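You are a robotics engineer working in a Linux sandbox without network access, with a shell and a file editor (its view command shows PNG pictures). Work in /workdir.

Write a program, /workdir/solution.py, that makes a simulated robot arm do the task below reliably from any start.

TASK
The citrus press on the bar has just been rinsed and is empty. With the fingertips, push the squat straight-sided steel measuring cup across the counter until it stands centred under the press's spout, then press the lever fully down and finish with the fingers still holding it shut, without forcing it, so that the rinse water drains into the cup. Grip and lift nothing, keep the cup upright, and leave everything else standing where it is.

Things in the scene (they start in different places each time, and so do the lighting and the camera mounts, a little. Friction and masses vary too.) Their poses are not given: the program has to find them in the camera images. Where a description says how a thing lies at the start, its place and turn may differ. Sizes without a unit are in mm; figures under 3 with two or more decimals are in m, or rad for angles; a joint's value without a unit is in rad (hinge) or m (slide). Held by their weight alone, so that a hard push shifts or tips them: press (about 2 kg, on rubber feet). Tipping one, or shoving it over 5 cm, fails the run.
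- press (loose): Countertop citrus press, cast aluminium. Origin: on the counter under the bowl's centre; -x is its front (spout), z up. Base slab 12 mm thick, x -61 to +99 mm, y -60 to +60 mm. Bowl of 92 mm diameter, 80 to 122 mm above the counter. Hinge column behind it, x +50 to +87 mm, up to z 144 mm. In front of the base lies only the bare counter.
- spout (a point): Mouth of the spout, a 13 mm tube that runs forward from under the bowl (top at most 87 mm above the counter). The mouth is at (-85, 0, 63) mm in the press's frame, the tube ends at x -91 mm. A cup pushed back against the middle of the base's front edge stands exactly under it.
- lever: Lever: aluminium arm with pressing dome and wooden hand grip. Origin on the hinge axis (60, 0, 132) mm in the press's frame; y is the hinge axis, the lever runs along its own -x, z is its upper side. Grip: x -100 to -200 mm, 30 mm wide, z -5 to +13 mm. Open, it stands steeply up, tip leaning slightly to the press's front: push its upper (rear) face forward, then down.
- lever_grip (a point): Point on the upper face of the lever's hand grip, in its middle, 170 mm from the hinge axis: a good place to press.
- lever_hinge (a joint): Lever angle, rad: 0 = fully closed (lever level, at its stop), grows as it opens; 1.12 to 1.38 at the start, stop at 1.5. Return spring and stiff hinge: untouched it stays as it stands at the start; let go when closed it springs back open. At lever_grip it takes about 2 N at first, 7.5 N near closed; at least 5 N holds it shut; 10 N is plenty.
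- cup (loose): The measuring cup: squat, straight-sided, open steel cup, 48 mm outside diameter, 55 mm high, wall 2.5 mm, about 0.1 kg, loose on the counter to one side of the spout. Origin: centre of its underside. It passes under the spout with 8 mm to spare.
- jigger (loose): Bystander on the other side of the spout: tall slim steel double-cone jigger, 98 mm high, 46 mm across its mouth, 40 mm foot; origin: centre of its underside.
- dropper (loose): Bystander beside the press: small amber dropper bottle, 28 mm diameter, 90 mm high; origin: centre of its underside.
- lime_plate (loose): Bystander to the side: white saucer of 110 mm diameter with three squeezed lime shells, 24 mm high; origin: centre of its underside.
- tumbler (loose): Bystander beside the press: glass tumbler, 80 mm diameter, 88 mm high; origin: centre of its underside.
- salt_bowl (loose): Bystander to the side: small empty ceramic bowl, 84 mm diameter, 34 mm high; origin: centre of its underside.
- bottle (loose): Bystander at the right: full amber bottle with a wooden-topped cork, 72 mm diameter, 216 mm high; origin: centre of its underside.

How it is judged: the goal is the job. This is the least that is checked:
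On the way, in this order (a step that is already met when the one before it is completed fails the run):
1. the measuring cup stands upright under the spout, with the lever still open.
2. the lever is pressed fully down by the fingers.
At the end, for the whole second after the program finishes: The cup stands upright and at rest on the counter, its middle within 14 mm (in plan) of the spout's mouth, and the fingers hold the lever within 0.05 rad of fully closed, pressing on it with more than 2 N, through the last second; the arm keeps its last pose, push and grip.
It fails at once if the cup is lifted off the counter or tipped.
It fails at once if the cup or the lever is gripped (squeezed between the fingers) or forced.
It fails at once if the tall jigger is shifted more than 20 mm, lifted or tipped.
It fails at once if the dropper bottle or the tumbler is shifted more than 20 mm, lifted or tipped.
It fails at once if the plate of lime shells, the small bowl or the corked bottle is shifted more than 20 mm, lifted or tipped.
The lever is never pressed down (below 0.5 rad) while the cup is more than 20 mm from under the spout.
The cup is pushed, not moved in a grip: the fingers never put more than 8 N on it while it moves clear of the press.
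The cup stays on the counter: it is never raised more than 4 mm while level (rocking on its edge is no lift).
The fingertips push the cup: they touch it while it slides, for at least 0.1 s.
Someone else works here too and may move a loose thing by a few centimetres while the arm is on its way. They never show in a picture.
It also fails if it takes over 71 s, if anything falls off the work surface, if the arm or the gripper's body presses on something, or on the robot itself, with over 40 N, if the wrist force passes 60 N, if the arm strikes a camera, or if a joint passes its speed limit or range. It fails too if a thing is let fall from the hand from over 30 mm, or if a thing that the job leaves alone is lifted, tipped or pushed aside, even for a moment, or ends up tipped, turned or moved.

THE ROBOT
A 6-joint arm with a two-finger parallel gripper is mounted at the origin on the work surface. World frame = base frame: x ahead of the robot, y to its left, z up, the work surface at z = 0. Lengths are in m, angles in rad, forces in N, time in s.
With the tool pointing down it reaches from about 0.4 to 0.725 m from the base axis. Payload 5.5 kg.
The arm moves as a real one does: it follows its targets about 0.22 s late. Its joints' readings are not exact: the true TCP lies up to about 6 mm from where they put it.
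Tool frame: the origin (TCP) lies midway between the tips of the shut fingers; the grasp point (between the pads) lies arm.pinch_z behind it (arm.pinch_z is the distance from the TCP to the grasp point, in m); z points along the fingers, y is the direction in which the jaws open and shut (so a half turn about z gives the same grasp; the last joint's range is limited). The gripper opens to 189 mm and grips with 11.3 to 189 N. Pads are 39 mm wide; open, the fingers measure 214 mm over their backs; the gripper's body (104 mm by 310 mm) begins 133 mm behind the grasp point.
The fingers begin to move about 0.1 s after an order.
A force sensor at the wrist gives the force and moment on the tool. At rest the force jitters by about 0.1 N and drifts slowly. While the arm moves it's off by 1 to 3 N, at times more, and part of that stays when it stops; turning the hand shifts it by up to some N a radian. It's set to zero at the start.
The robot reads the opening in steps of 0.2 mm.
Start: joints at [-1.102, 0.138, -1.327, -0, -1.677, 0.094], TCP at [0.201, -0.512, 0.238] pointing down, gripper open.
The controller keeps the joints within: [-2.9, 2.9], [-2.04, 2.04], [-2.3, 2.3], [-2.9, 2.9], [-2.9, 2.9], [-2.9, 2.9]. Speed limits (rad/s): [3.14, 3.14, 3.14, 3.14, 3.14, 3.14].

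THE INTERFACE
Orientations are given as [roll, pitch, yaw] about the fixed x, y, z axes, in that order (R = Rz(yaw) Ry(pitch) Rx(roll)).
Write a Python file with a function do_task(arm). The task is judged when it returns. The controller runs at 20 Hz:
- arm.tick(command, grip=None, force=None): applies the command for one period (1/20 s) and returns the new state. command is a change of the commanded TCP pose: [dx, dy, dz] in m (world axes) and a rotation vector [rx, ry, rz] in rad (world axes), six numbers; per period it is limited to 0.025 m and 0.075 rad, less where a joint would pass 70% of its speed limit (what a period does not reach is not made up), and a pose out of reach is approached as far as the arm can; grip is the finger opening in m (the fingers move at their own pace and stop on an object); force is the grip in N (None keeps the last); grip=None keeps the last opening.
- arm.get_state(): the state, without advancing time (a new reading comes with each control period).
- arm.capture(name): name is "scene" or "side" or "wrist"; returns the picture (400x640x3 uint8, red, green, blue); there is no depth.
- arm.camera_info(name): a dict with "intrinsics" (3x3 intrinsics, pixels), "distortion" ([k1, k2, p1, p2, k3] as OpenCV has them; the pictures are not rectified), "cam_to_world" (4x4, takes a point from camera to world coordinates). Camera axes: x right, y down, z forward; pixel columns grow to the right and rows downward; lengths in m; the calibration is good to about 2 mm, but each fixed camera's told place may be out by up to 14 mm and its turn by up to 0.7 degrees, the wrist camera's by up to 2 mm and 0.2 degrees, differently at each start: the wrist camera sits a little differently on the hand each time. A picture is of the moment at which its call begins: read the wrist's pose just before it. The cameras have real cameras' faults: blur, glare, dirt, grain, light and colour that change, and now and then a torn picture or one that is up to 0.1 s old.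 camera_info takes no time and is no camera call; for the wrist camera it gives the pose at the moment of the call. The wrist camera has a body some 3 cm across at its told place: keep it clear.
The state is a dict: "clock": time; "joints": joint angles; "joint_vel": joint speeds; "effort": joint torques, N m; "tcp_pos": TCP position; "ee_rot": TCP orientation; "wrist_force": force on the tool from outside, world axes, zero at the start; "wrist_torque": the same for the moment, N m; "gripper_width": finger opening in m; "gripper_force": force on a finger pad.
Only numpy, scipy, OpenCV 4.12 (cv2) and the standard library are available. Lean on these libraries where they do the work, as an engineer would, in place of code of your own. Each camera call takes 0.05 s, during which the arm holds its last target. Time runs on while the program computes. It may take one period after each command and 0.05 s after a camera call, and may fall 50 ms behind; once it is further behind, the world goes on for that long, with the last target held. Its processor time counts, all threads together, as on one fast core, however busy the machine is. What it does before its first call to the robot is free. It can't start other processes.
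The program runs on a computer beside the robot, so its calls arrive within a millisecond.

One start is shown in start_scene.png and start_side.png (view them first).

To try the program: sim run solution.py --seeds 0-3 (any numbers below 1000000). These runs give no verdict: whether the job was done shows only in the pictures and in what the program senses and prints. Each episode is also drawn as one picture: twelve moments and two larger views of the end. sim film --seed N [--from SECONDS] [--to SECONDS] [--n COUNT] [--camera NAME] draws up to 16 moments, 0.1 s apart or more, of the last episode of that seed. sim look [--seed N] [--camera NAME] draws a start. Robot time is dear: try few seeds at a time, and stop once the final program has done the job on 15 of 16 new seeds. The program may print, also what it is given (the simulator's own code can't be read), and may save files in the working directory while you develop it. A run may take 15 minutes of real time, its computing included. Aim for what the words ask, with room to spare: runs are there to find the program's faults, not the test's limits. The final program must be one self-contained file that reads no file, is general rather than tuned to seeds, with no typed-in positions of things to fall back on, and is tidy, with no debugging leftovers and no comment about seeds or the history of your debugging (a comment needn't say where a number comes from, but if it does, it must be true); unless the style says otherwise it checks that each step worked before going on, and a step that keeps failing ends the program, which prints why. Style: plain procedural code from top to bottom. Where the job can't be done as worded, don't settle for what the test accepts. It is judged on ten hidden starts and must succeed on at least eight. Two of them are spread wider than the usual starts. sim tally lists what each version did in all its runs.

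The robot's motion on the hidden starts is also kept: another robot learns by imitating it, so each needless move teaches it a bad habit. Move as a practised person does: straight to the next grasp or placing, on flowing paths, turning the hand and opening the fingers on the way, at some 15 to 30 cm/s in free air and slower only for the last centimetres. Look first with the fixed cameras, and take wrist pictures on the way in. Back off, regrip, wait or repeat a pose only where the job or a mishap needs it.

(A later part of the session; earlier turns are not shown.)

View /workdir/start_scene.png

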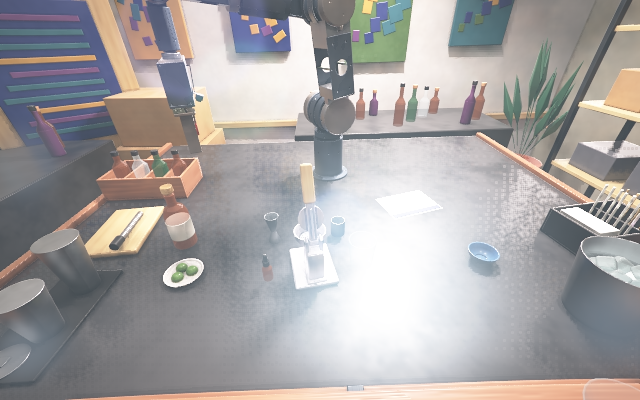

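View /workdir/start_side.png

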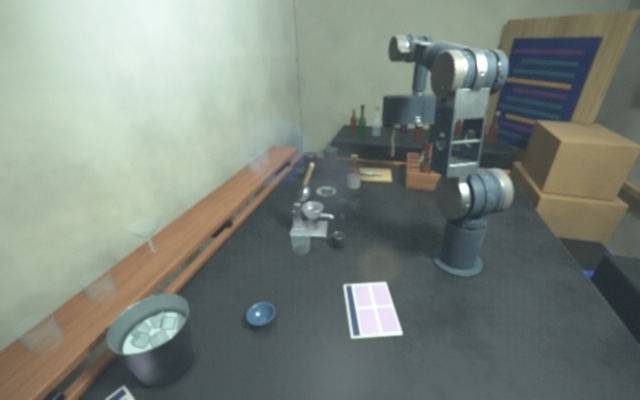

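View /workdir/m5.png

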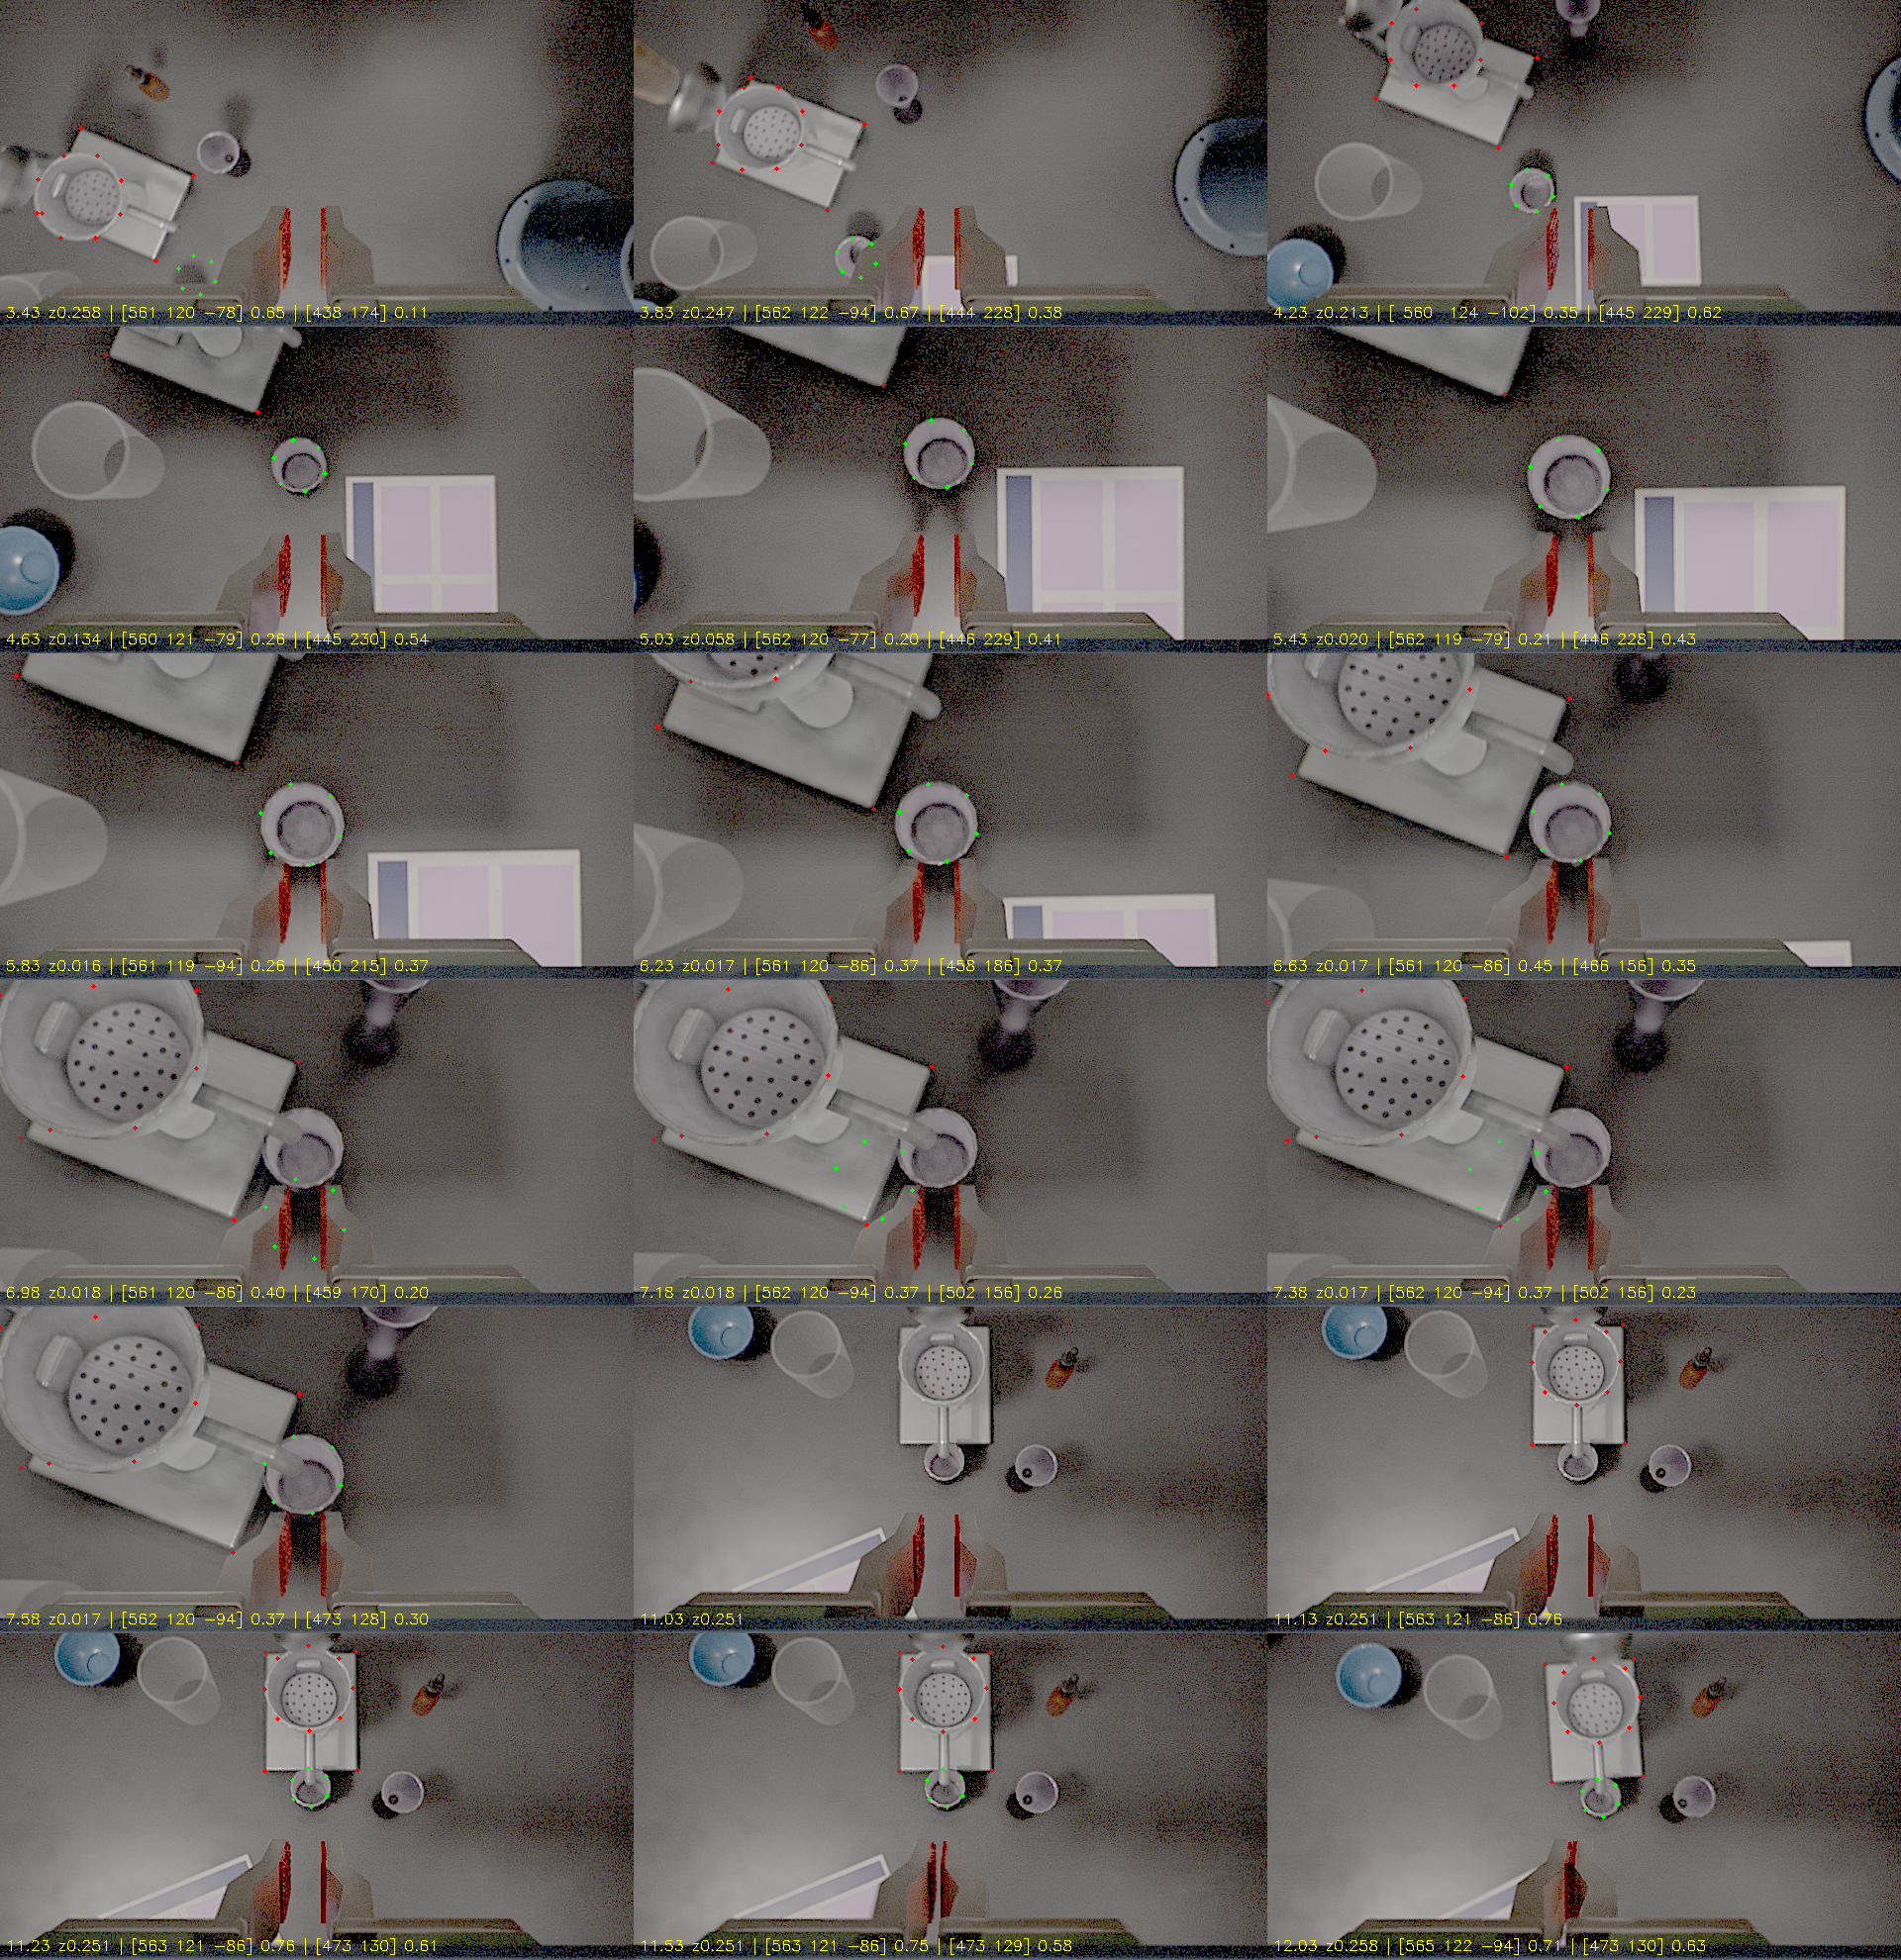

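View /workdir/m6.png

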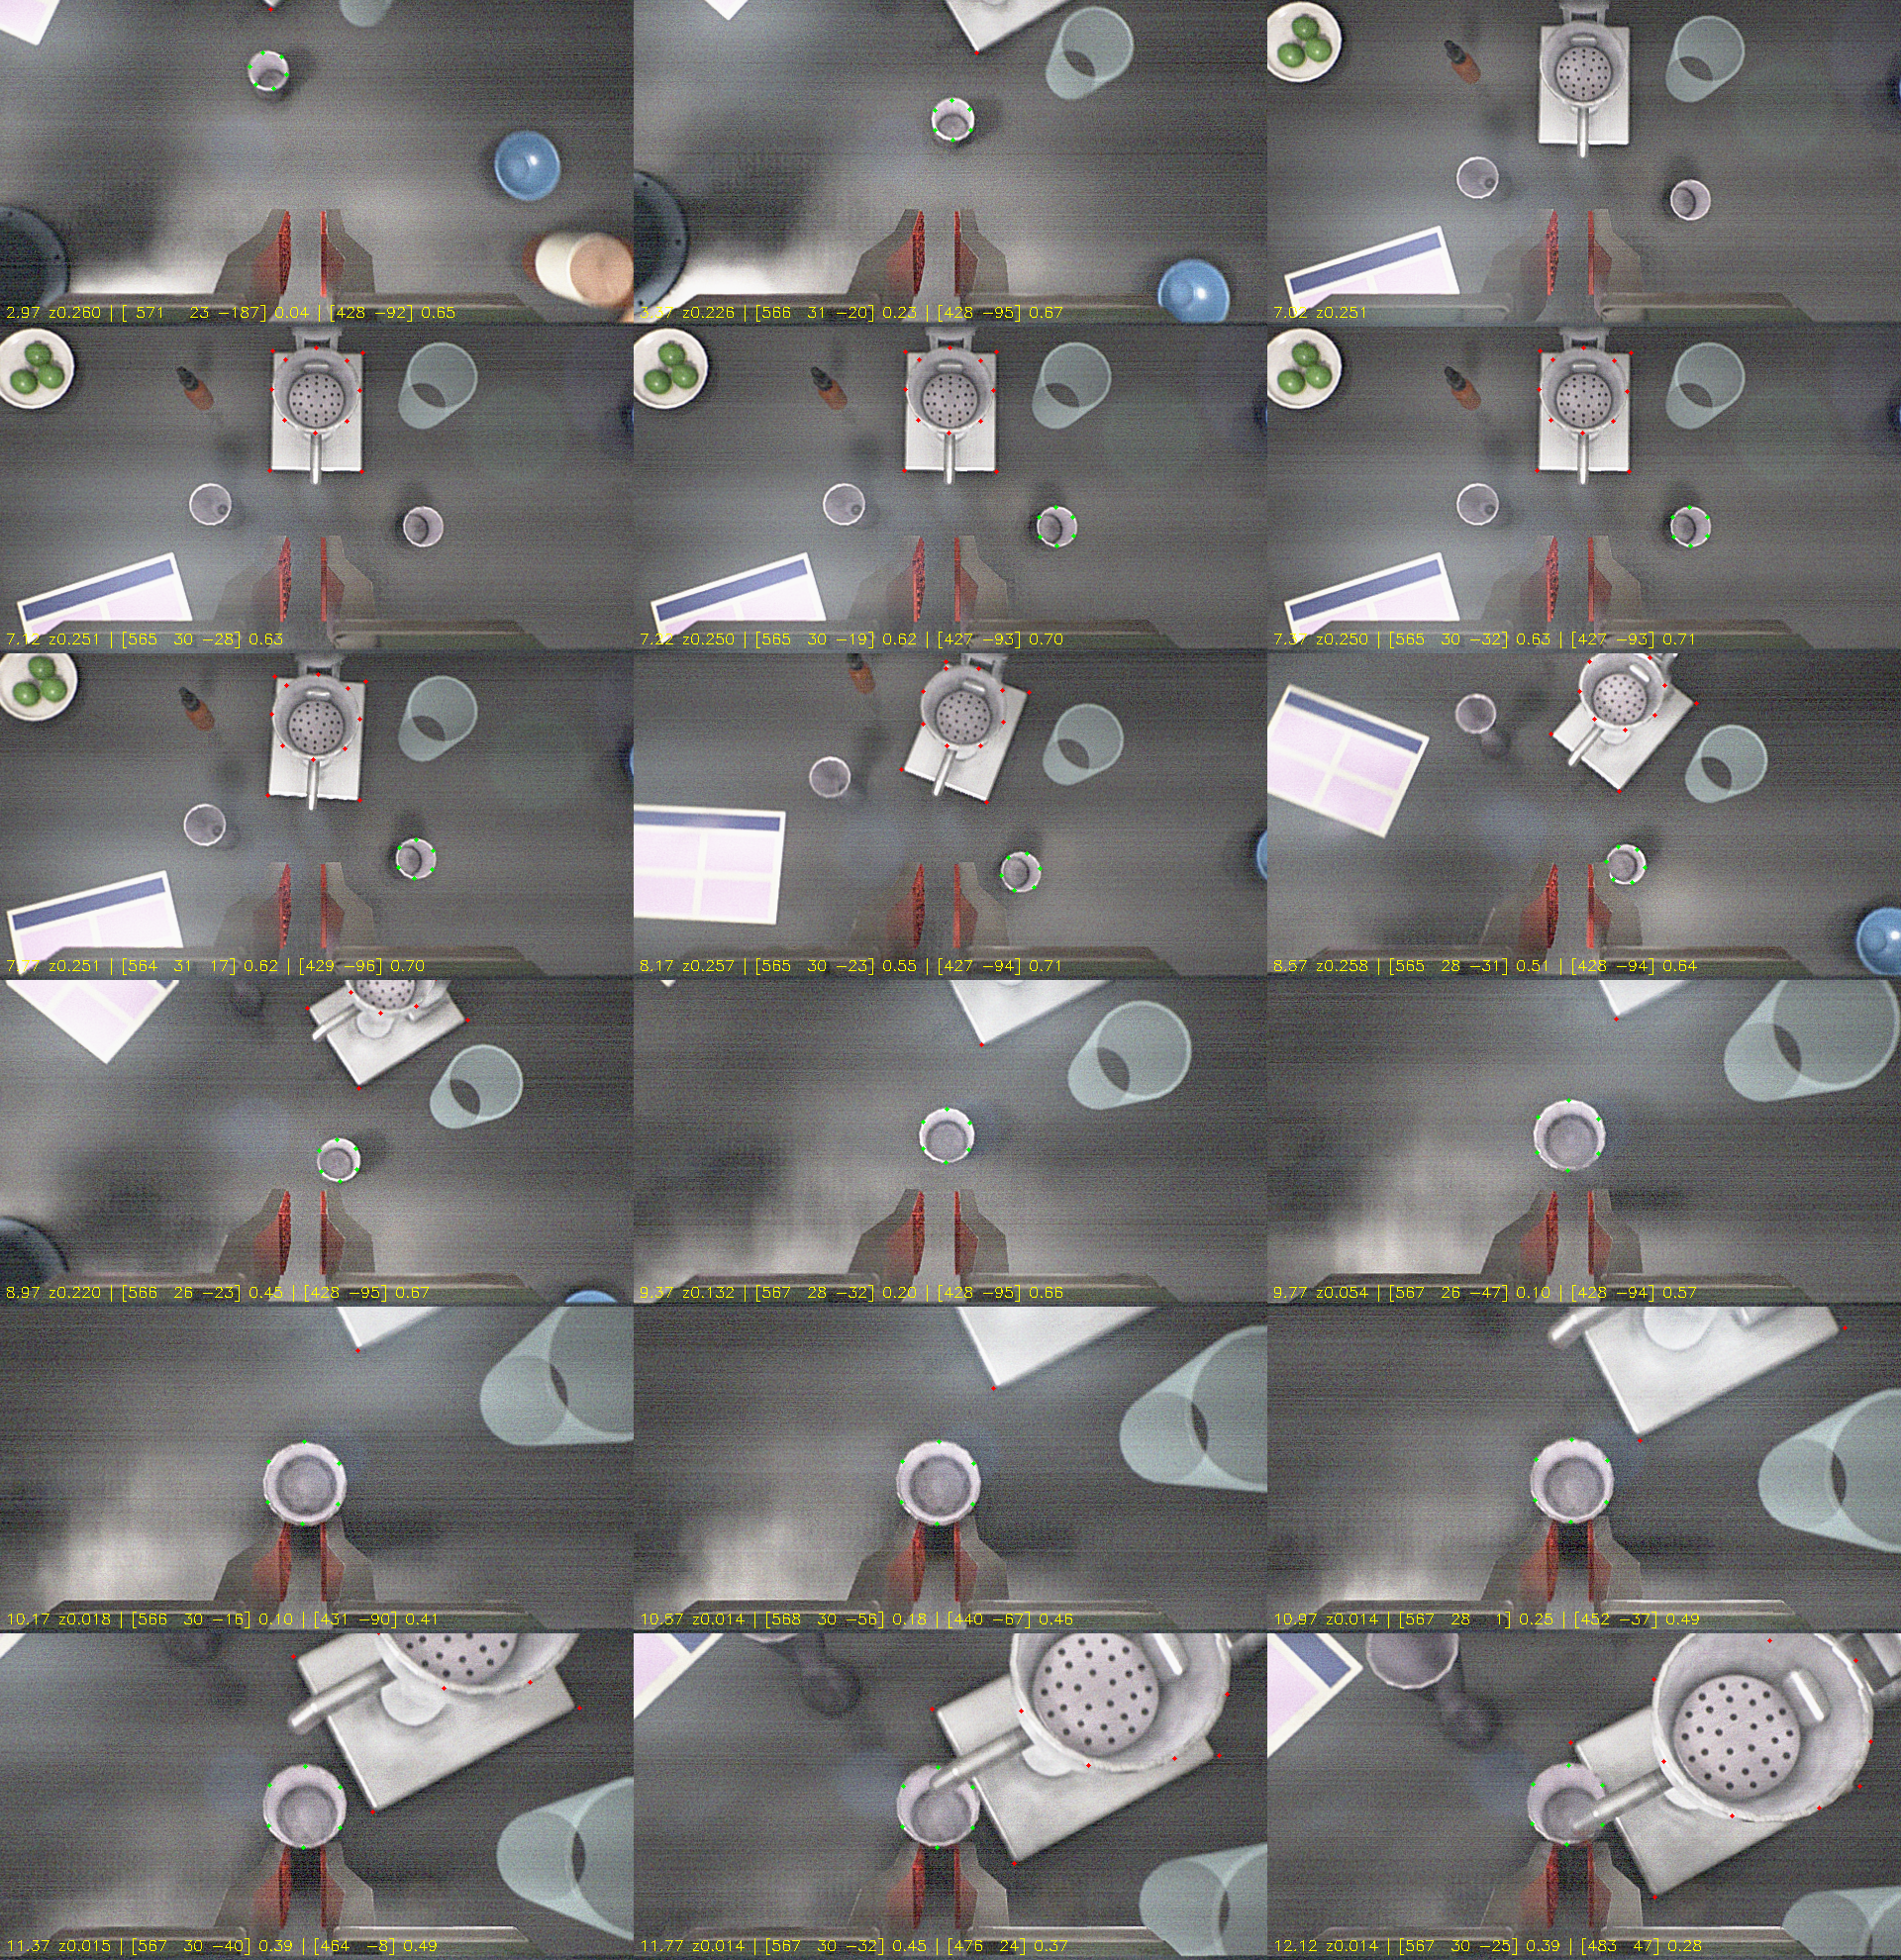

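```bash
cd /workdir; cat > t7.py <<'E'
exec(open('t3.py').read().split('D=[]')[0])
import sys
D=[]
for sd in sys.argv[1:]:
    log,pics,F=pickle.load(open('r/s%s.pkl'%sd,'rb'));d=[]
    for i,m,g,p,s in F:
        if m!='cup_model':continue
        st=pics[i][3]
        if s<.33:
            if st['tcp_pos'][2]>.03:continue
            p=S.to_world(np.r_[st['tcp_pos'][:2],st['ee_rot'][2]],[.041,0,0])
        d.append((S.take_view(A(*pics[i][1:3]),'wrist'),p))
    D.append(d[::2])
def mk(r,z,w):
    def model(eye,gap):
        m=[("light",2.0,S.rim_pairs(eye,.022,.055,gap))]
        if w:
            ring=S.rim_pairs(eye,r,z,gap)[::-1]
            at=ring[1]+(eye-ring[1])*(.055-z)/(eye[2]-z)
            ok=np.hypot(*at[:,:2].T)<.0205
            if ok.sum()>=4: m.append(("light",w*ok.mean(),ring[:,ok]))
        return m
    return model
src=inspect.getsource(S.match)
for sat,r,z,w in((.15,0,0,0),(.08,0,0,0),(.15,.0205,.003,2),(.15,.0195,.003,2),(.15,.0185,.003,2),(.08,.0195,.003,2),(.08,.0195,.003,1.2)):
    exec(src.replace("+ 0.15","+ %f"%sat),S.__dict__);M=mk(r,z,w);print(sat,r,z,w)
    for d in D:
        T=[];Fa=[];miss=0
        for v,p in d:
            q,s=S.fit(v,M,p,.006,(.001,));T.append(s)
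            G=q[:2]+S.grid(*[np.arange(-.06,.06,.0015)]*2);m=S.match(v,M,G,[0],.0005)[0];Fa.append(m[np.linalg.norm(G-q[:2],axis=1)>.012].max())
            miss+=np.linalg.norm(S.fit(v,M,p+[.0014,.0015,0],.06,(.003,.001))[0]-q)>.004
        print('   true min %.2f med %.2f | false med %.2f max %.2f | miss %d'%(min(T),np.median(T),np.median(Fa),max(Fa),miss))
E
python3 t7.py 3 4 5 6
python3 - <<'E'
import pickle,numpy as np
log,_,_=pickle.load(open('/workdir/r/s4.pkl','rb'))
t=np.array([s['clock'] for _,s in log]);C=np.array([c for c,_ in log])
for i,(c,s) in enumerate(log):
    if i%6==0 and t[i]<12.5: print(round(t[i],2),s['tcp_pos'].round(3),((s['tcp_pos']-[np.interp(t[i]-.21,t,C[:,k]) for k in range(3)])*1000).round(1),s['joints'].round(2))
E
```

```text
0.15 0 0 0
   true min 0.54 med 0.80 | false med 0.21 max 0.28 | miss 0
   true min 0.58 med 0.73 | false med 0.20 max 0.28 | miss 0
   true min 0.29 med 0.41 | false med 0.22 max 0.26 | miss 0
   true min 0.26 med 0.57 | false med 0.18 max 0.24 | miss 0
0.08 0 0 0
   true min 0.58 med 0.88 | false med 0.25 max 0.36 | miss 0
   true min 0.64 med 0.83 | false med 0.25 max 0.33 | miss 0
   true min 0.30 med 0.45 | false med 0.26 max 0.30 | miss 2
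   true min 0.30 med 0.68 | false med 0.24 max 0.29 | miss 3
0.15 0.0205 0.003 2
   true min 0.47 med 0.52 | false med 0.18 max 0.21 | miss 0
   true min 0.43 med 0.56 | false med 0.17 max 0.26 | miss 0
   true min 0.26 med 0.37 | false med 0.18 max 0.26 | miss 1
   true min 0.29 med 0.46 | false med 0.15 max 0.20 | miss 0
0.15 0.0195 0.003 2
   true min 0.53 med 0.66 | false med 0.19 max 0.20 | miss 0
   true min 0.50 med 0.65 | false med 0.16 max 0.27 | miss 0
   true min 0.33 med 0.46 | false med 0.18 max 0.25 | miss 0
   true min 0.32 med 0.53 | false med 0.15 max 0.18 | miss 0
0.15 0.0185 0.003 2
   true min 0.56 med 0.71 | false med 0.18 max 0.22 | miss 0
   true min 0.55 med 0.69 | false med 0.16 max 0.25 | miss 0
   true min 0.35 med 0.52 | false med 0.17 max 0.23 | miss 0
   true min 0.32 med 0.54 | false med 0.15 max 0.18 | miss 0
0.08 0.0195 0.003 2
   true min 0.59 med 0.74 | false med 0.20 max 0.25 | miss 0
   true min 0.56 med 0.75 | false med 0.20 max 0.30 | miss 0
   true min 0.36 med 0.50 | false med 0.21 max 0.28 | miss 0
   true min 0.37 med 0.63 | false med 0.19 max 0.25 | miss 0
0.08 0.0195 0.003 1.2
   true min 0.59 med 0.78 | false med 0.19 max 0.25 | miss 0
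   true min 0.59 med 0.75 | false med 0.20 max 0.31 | miss 0
   true min 0.34 med 0.47 | false med 0.21 max 0.27 | miss 0
   true min 0.35 med 0.63 | false med 0.20 max 0.25 | miss 0
0.72 [ 0.201 -0.512  0.238] [-1.7 -4.  -0.5] [-1.1   0.14 -1.33  0.   -1.68  0.09]
1.02 [ 0.207 -0.499  0.24 ] [0.9 1.4 1. ] [-1.08  0.1  -1.36  0.   -1.67  0.12]
1.32 [ 0.228 -0.453  0.246] [2.8 2.6 1.5] [-1.   -0.03 -1.48 -0.01 -1.65  0.23]
1.62 [ 0.257 -0.385  0.253] [2.3 0.5 1.6] [-0.84 -0.19 -1.63 -0.03 -1.63  0.41]
1.92 [ 0.288 -0.315  0.259] [ 4.2 -0.9  1.5] [-0.63 -0.33 -1.74 -0.07 -1.64  0.65]
2.22 [ 0.318 -0.243  0.263] [ 4.  -0.2  1. ] [-0.37 -0.42 -1.8  -0.13 -1.66  0.93]
2.52 [ 0.347 -0.171  0.266] [3.6 0.2 1.1] [-0.1  -0.44 -1.83 -0.19 -1.68  1.22]
2.82 [ 0.374 -0.1    0.262] [-0.7 -0.3 -3.2] [ 0.16 -0.39 -1.81 -0.23 -1.71  1.49]
3.12 [ 0.404 -0.03   0.259] [-1.1 -1.  -2.9] [ 0.35 -0.28 -1.75 -0.26 -1.72  1.72]
3.52 [0.443 0.056 0.248] [-3.5 -7.9 -1.2] [ 0.52 -0.09 -1.62 -0.27 -1.73  1.92]
3.92 [0.498 0.122 0.217] [-5.8 -9.4  1.7] [ 0.58  0.14 -1.45 -0.26 -1.7   2.05]
4.32 [0.54  0.158 0.139] [-1.1 -0.5 10.6] [ 0.56  0.26 -1.44 -0.21 -1.55  2.07]
4.72 [0.552 0.154 0.061] [ 1.3  1.6 10. ] [ 0.52  0.3  -1.54 -0.19 -1.39  2.07]
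5.12 [0.553 0.134 0.021] [-0.1  2.3  3.7] [ 0.48  0.32 -1.6  -0.19 -1.31  2.05]
5.52 [0.553 0.107 0.016] [-1.1  1.7 -1.2] [ 0.46  0.32 -1.62 -0.22 -1.3   2.04]
5.92 [0.556 0.075 0.017] [-0.1  1.6  0.2] [ 0.43  0.31 -1.65 -0.25 -1.3   2.03]
6.32 [0.558 0.044 0.017] [-0.1  1.6  0.4] [ 0.41  0.3  -1.67 -0.29 -1.29  2.02]
6.72 [0.559 0.009 0.017] [0.  2.4 0.4] [ 0.38  0.29 -1.7  -0.33 -1.28  2.  ]
7.22 [ 0.559 -0.005  0.017] [0.  0.2 0.5] [ 0.36  0.28 -1.71 -0.35 -1.27  1.99]
7.52 [ 0.557 -0.     0.025] [-2.2 -3.3  0.5] [ 0.38  0.28 -1.7  -0.35 -1.29  2.  ]
7.87 [0.564 0.025 0.08 ] [ 0.8 -3.5 -0.6] [ 0.41  0.27 -1.6  -0.33 -1.41  1.99]
8.22 [0.58  0.039 0.166] [1.4 0.1 0.2] [ 0.4   0.27 -1.41 -0.3  -1.57  1.95]
8.62 [0.62  0.037 0.256] [-0.9  1.2 -1.5] [ 0.3   0.36 -1.07 -0.22 -1.75  1.89]
8.97 [0.678 0.017 0.306] [-1.5  1.8  0.6] [ 0.16  0.51 -0.75 -0.09 -1.85  1.87]
9.37 [ 0.727 -0.039  0.318] [-6.   4.3  2.1] [ 0.03  0.6  -0.58 -0.02 -1.85  1.84]
9.72 [ 0.724 -0.077  0.311] [0.6 2.9 1.3] [-0.03  0.62 -0.56 -0.01 -1.86  1.79]
10.02 [ 0.704 -0.079  0.308] [-0.6  0.4  0.9] [-0.04  0.62 -0.56 -0.   -1.9   1.78]
10.32 [ 0.665 -0.072  0.298] [ 0.6 -2.5  0.4] [-0.03  0.54 -0.7  -0.   -1.9   1.79]
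10.62 [ 0.627 -0.062  0.278] [ 1.5 -2.6  2.2] [-0.02  0.4  -0.94 -0.   -1.81  1.8 ]
10.92 [ 0.596 -0.054  0.248] [ 1.5 -2.6  2.5] [-0.    0.28 -1.15 -0.   -1.72  1.81]
11.22 [ 0.572 -0.048  0.21 ] [ 1.3 -2.5  2.8] [ 0.01  0.2  -1.31 -0.   -1.63  1.83]
11.52 [ 0.56  -0.045  0.175] [ 0.4 -2.4  3.9] [ 0.01  0.17 -1.42 -0.   -1.56  1.83]
11.82 [ 0.556 -0.044  0.157] [-0.6 -2.2  3.5] [ 0.01  0.16 -1.47 -0.   -1.52  1.83]
12.12 [ 0.555 -0.044  0.153] [-0.8 -2.2  2.2] [ 0.01  0.16 -1.48 -0.   -1.51  1.83]
12.42 [ 0.555 -0.044  0.152] [-0.9 -2.2  2. ] [ 0.01  0.16 -1.48 -0.   -1.51  1.83]
```

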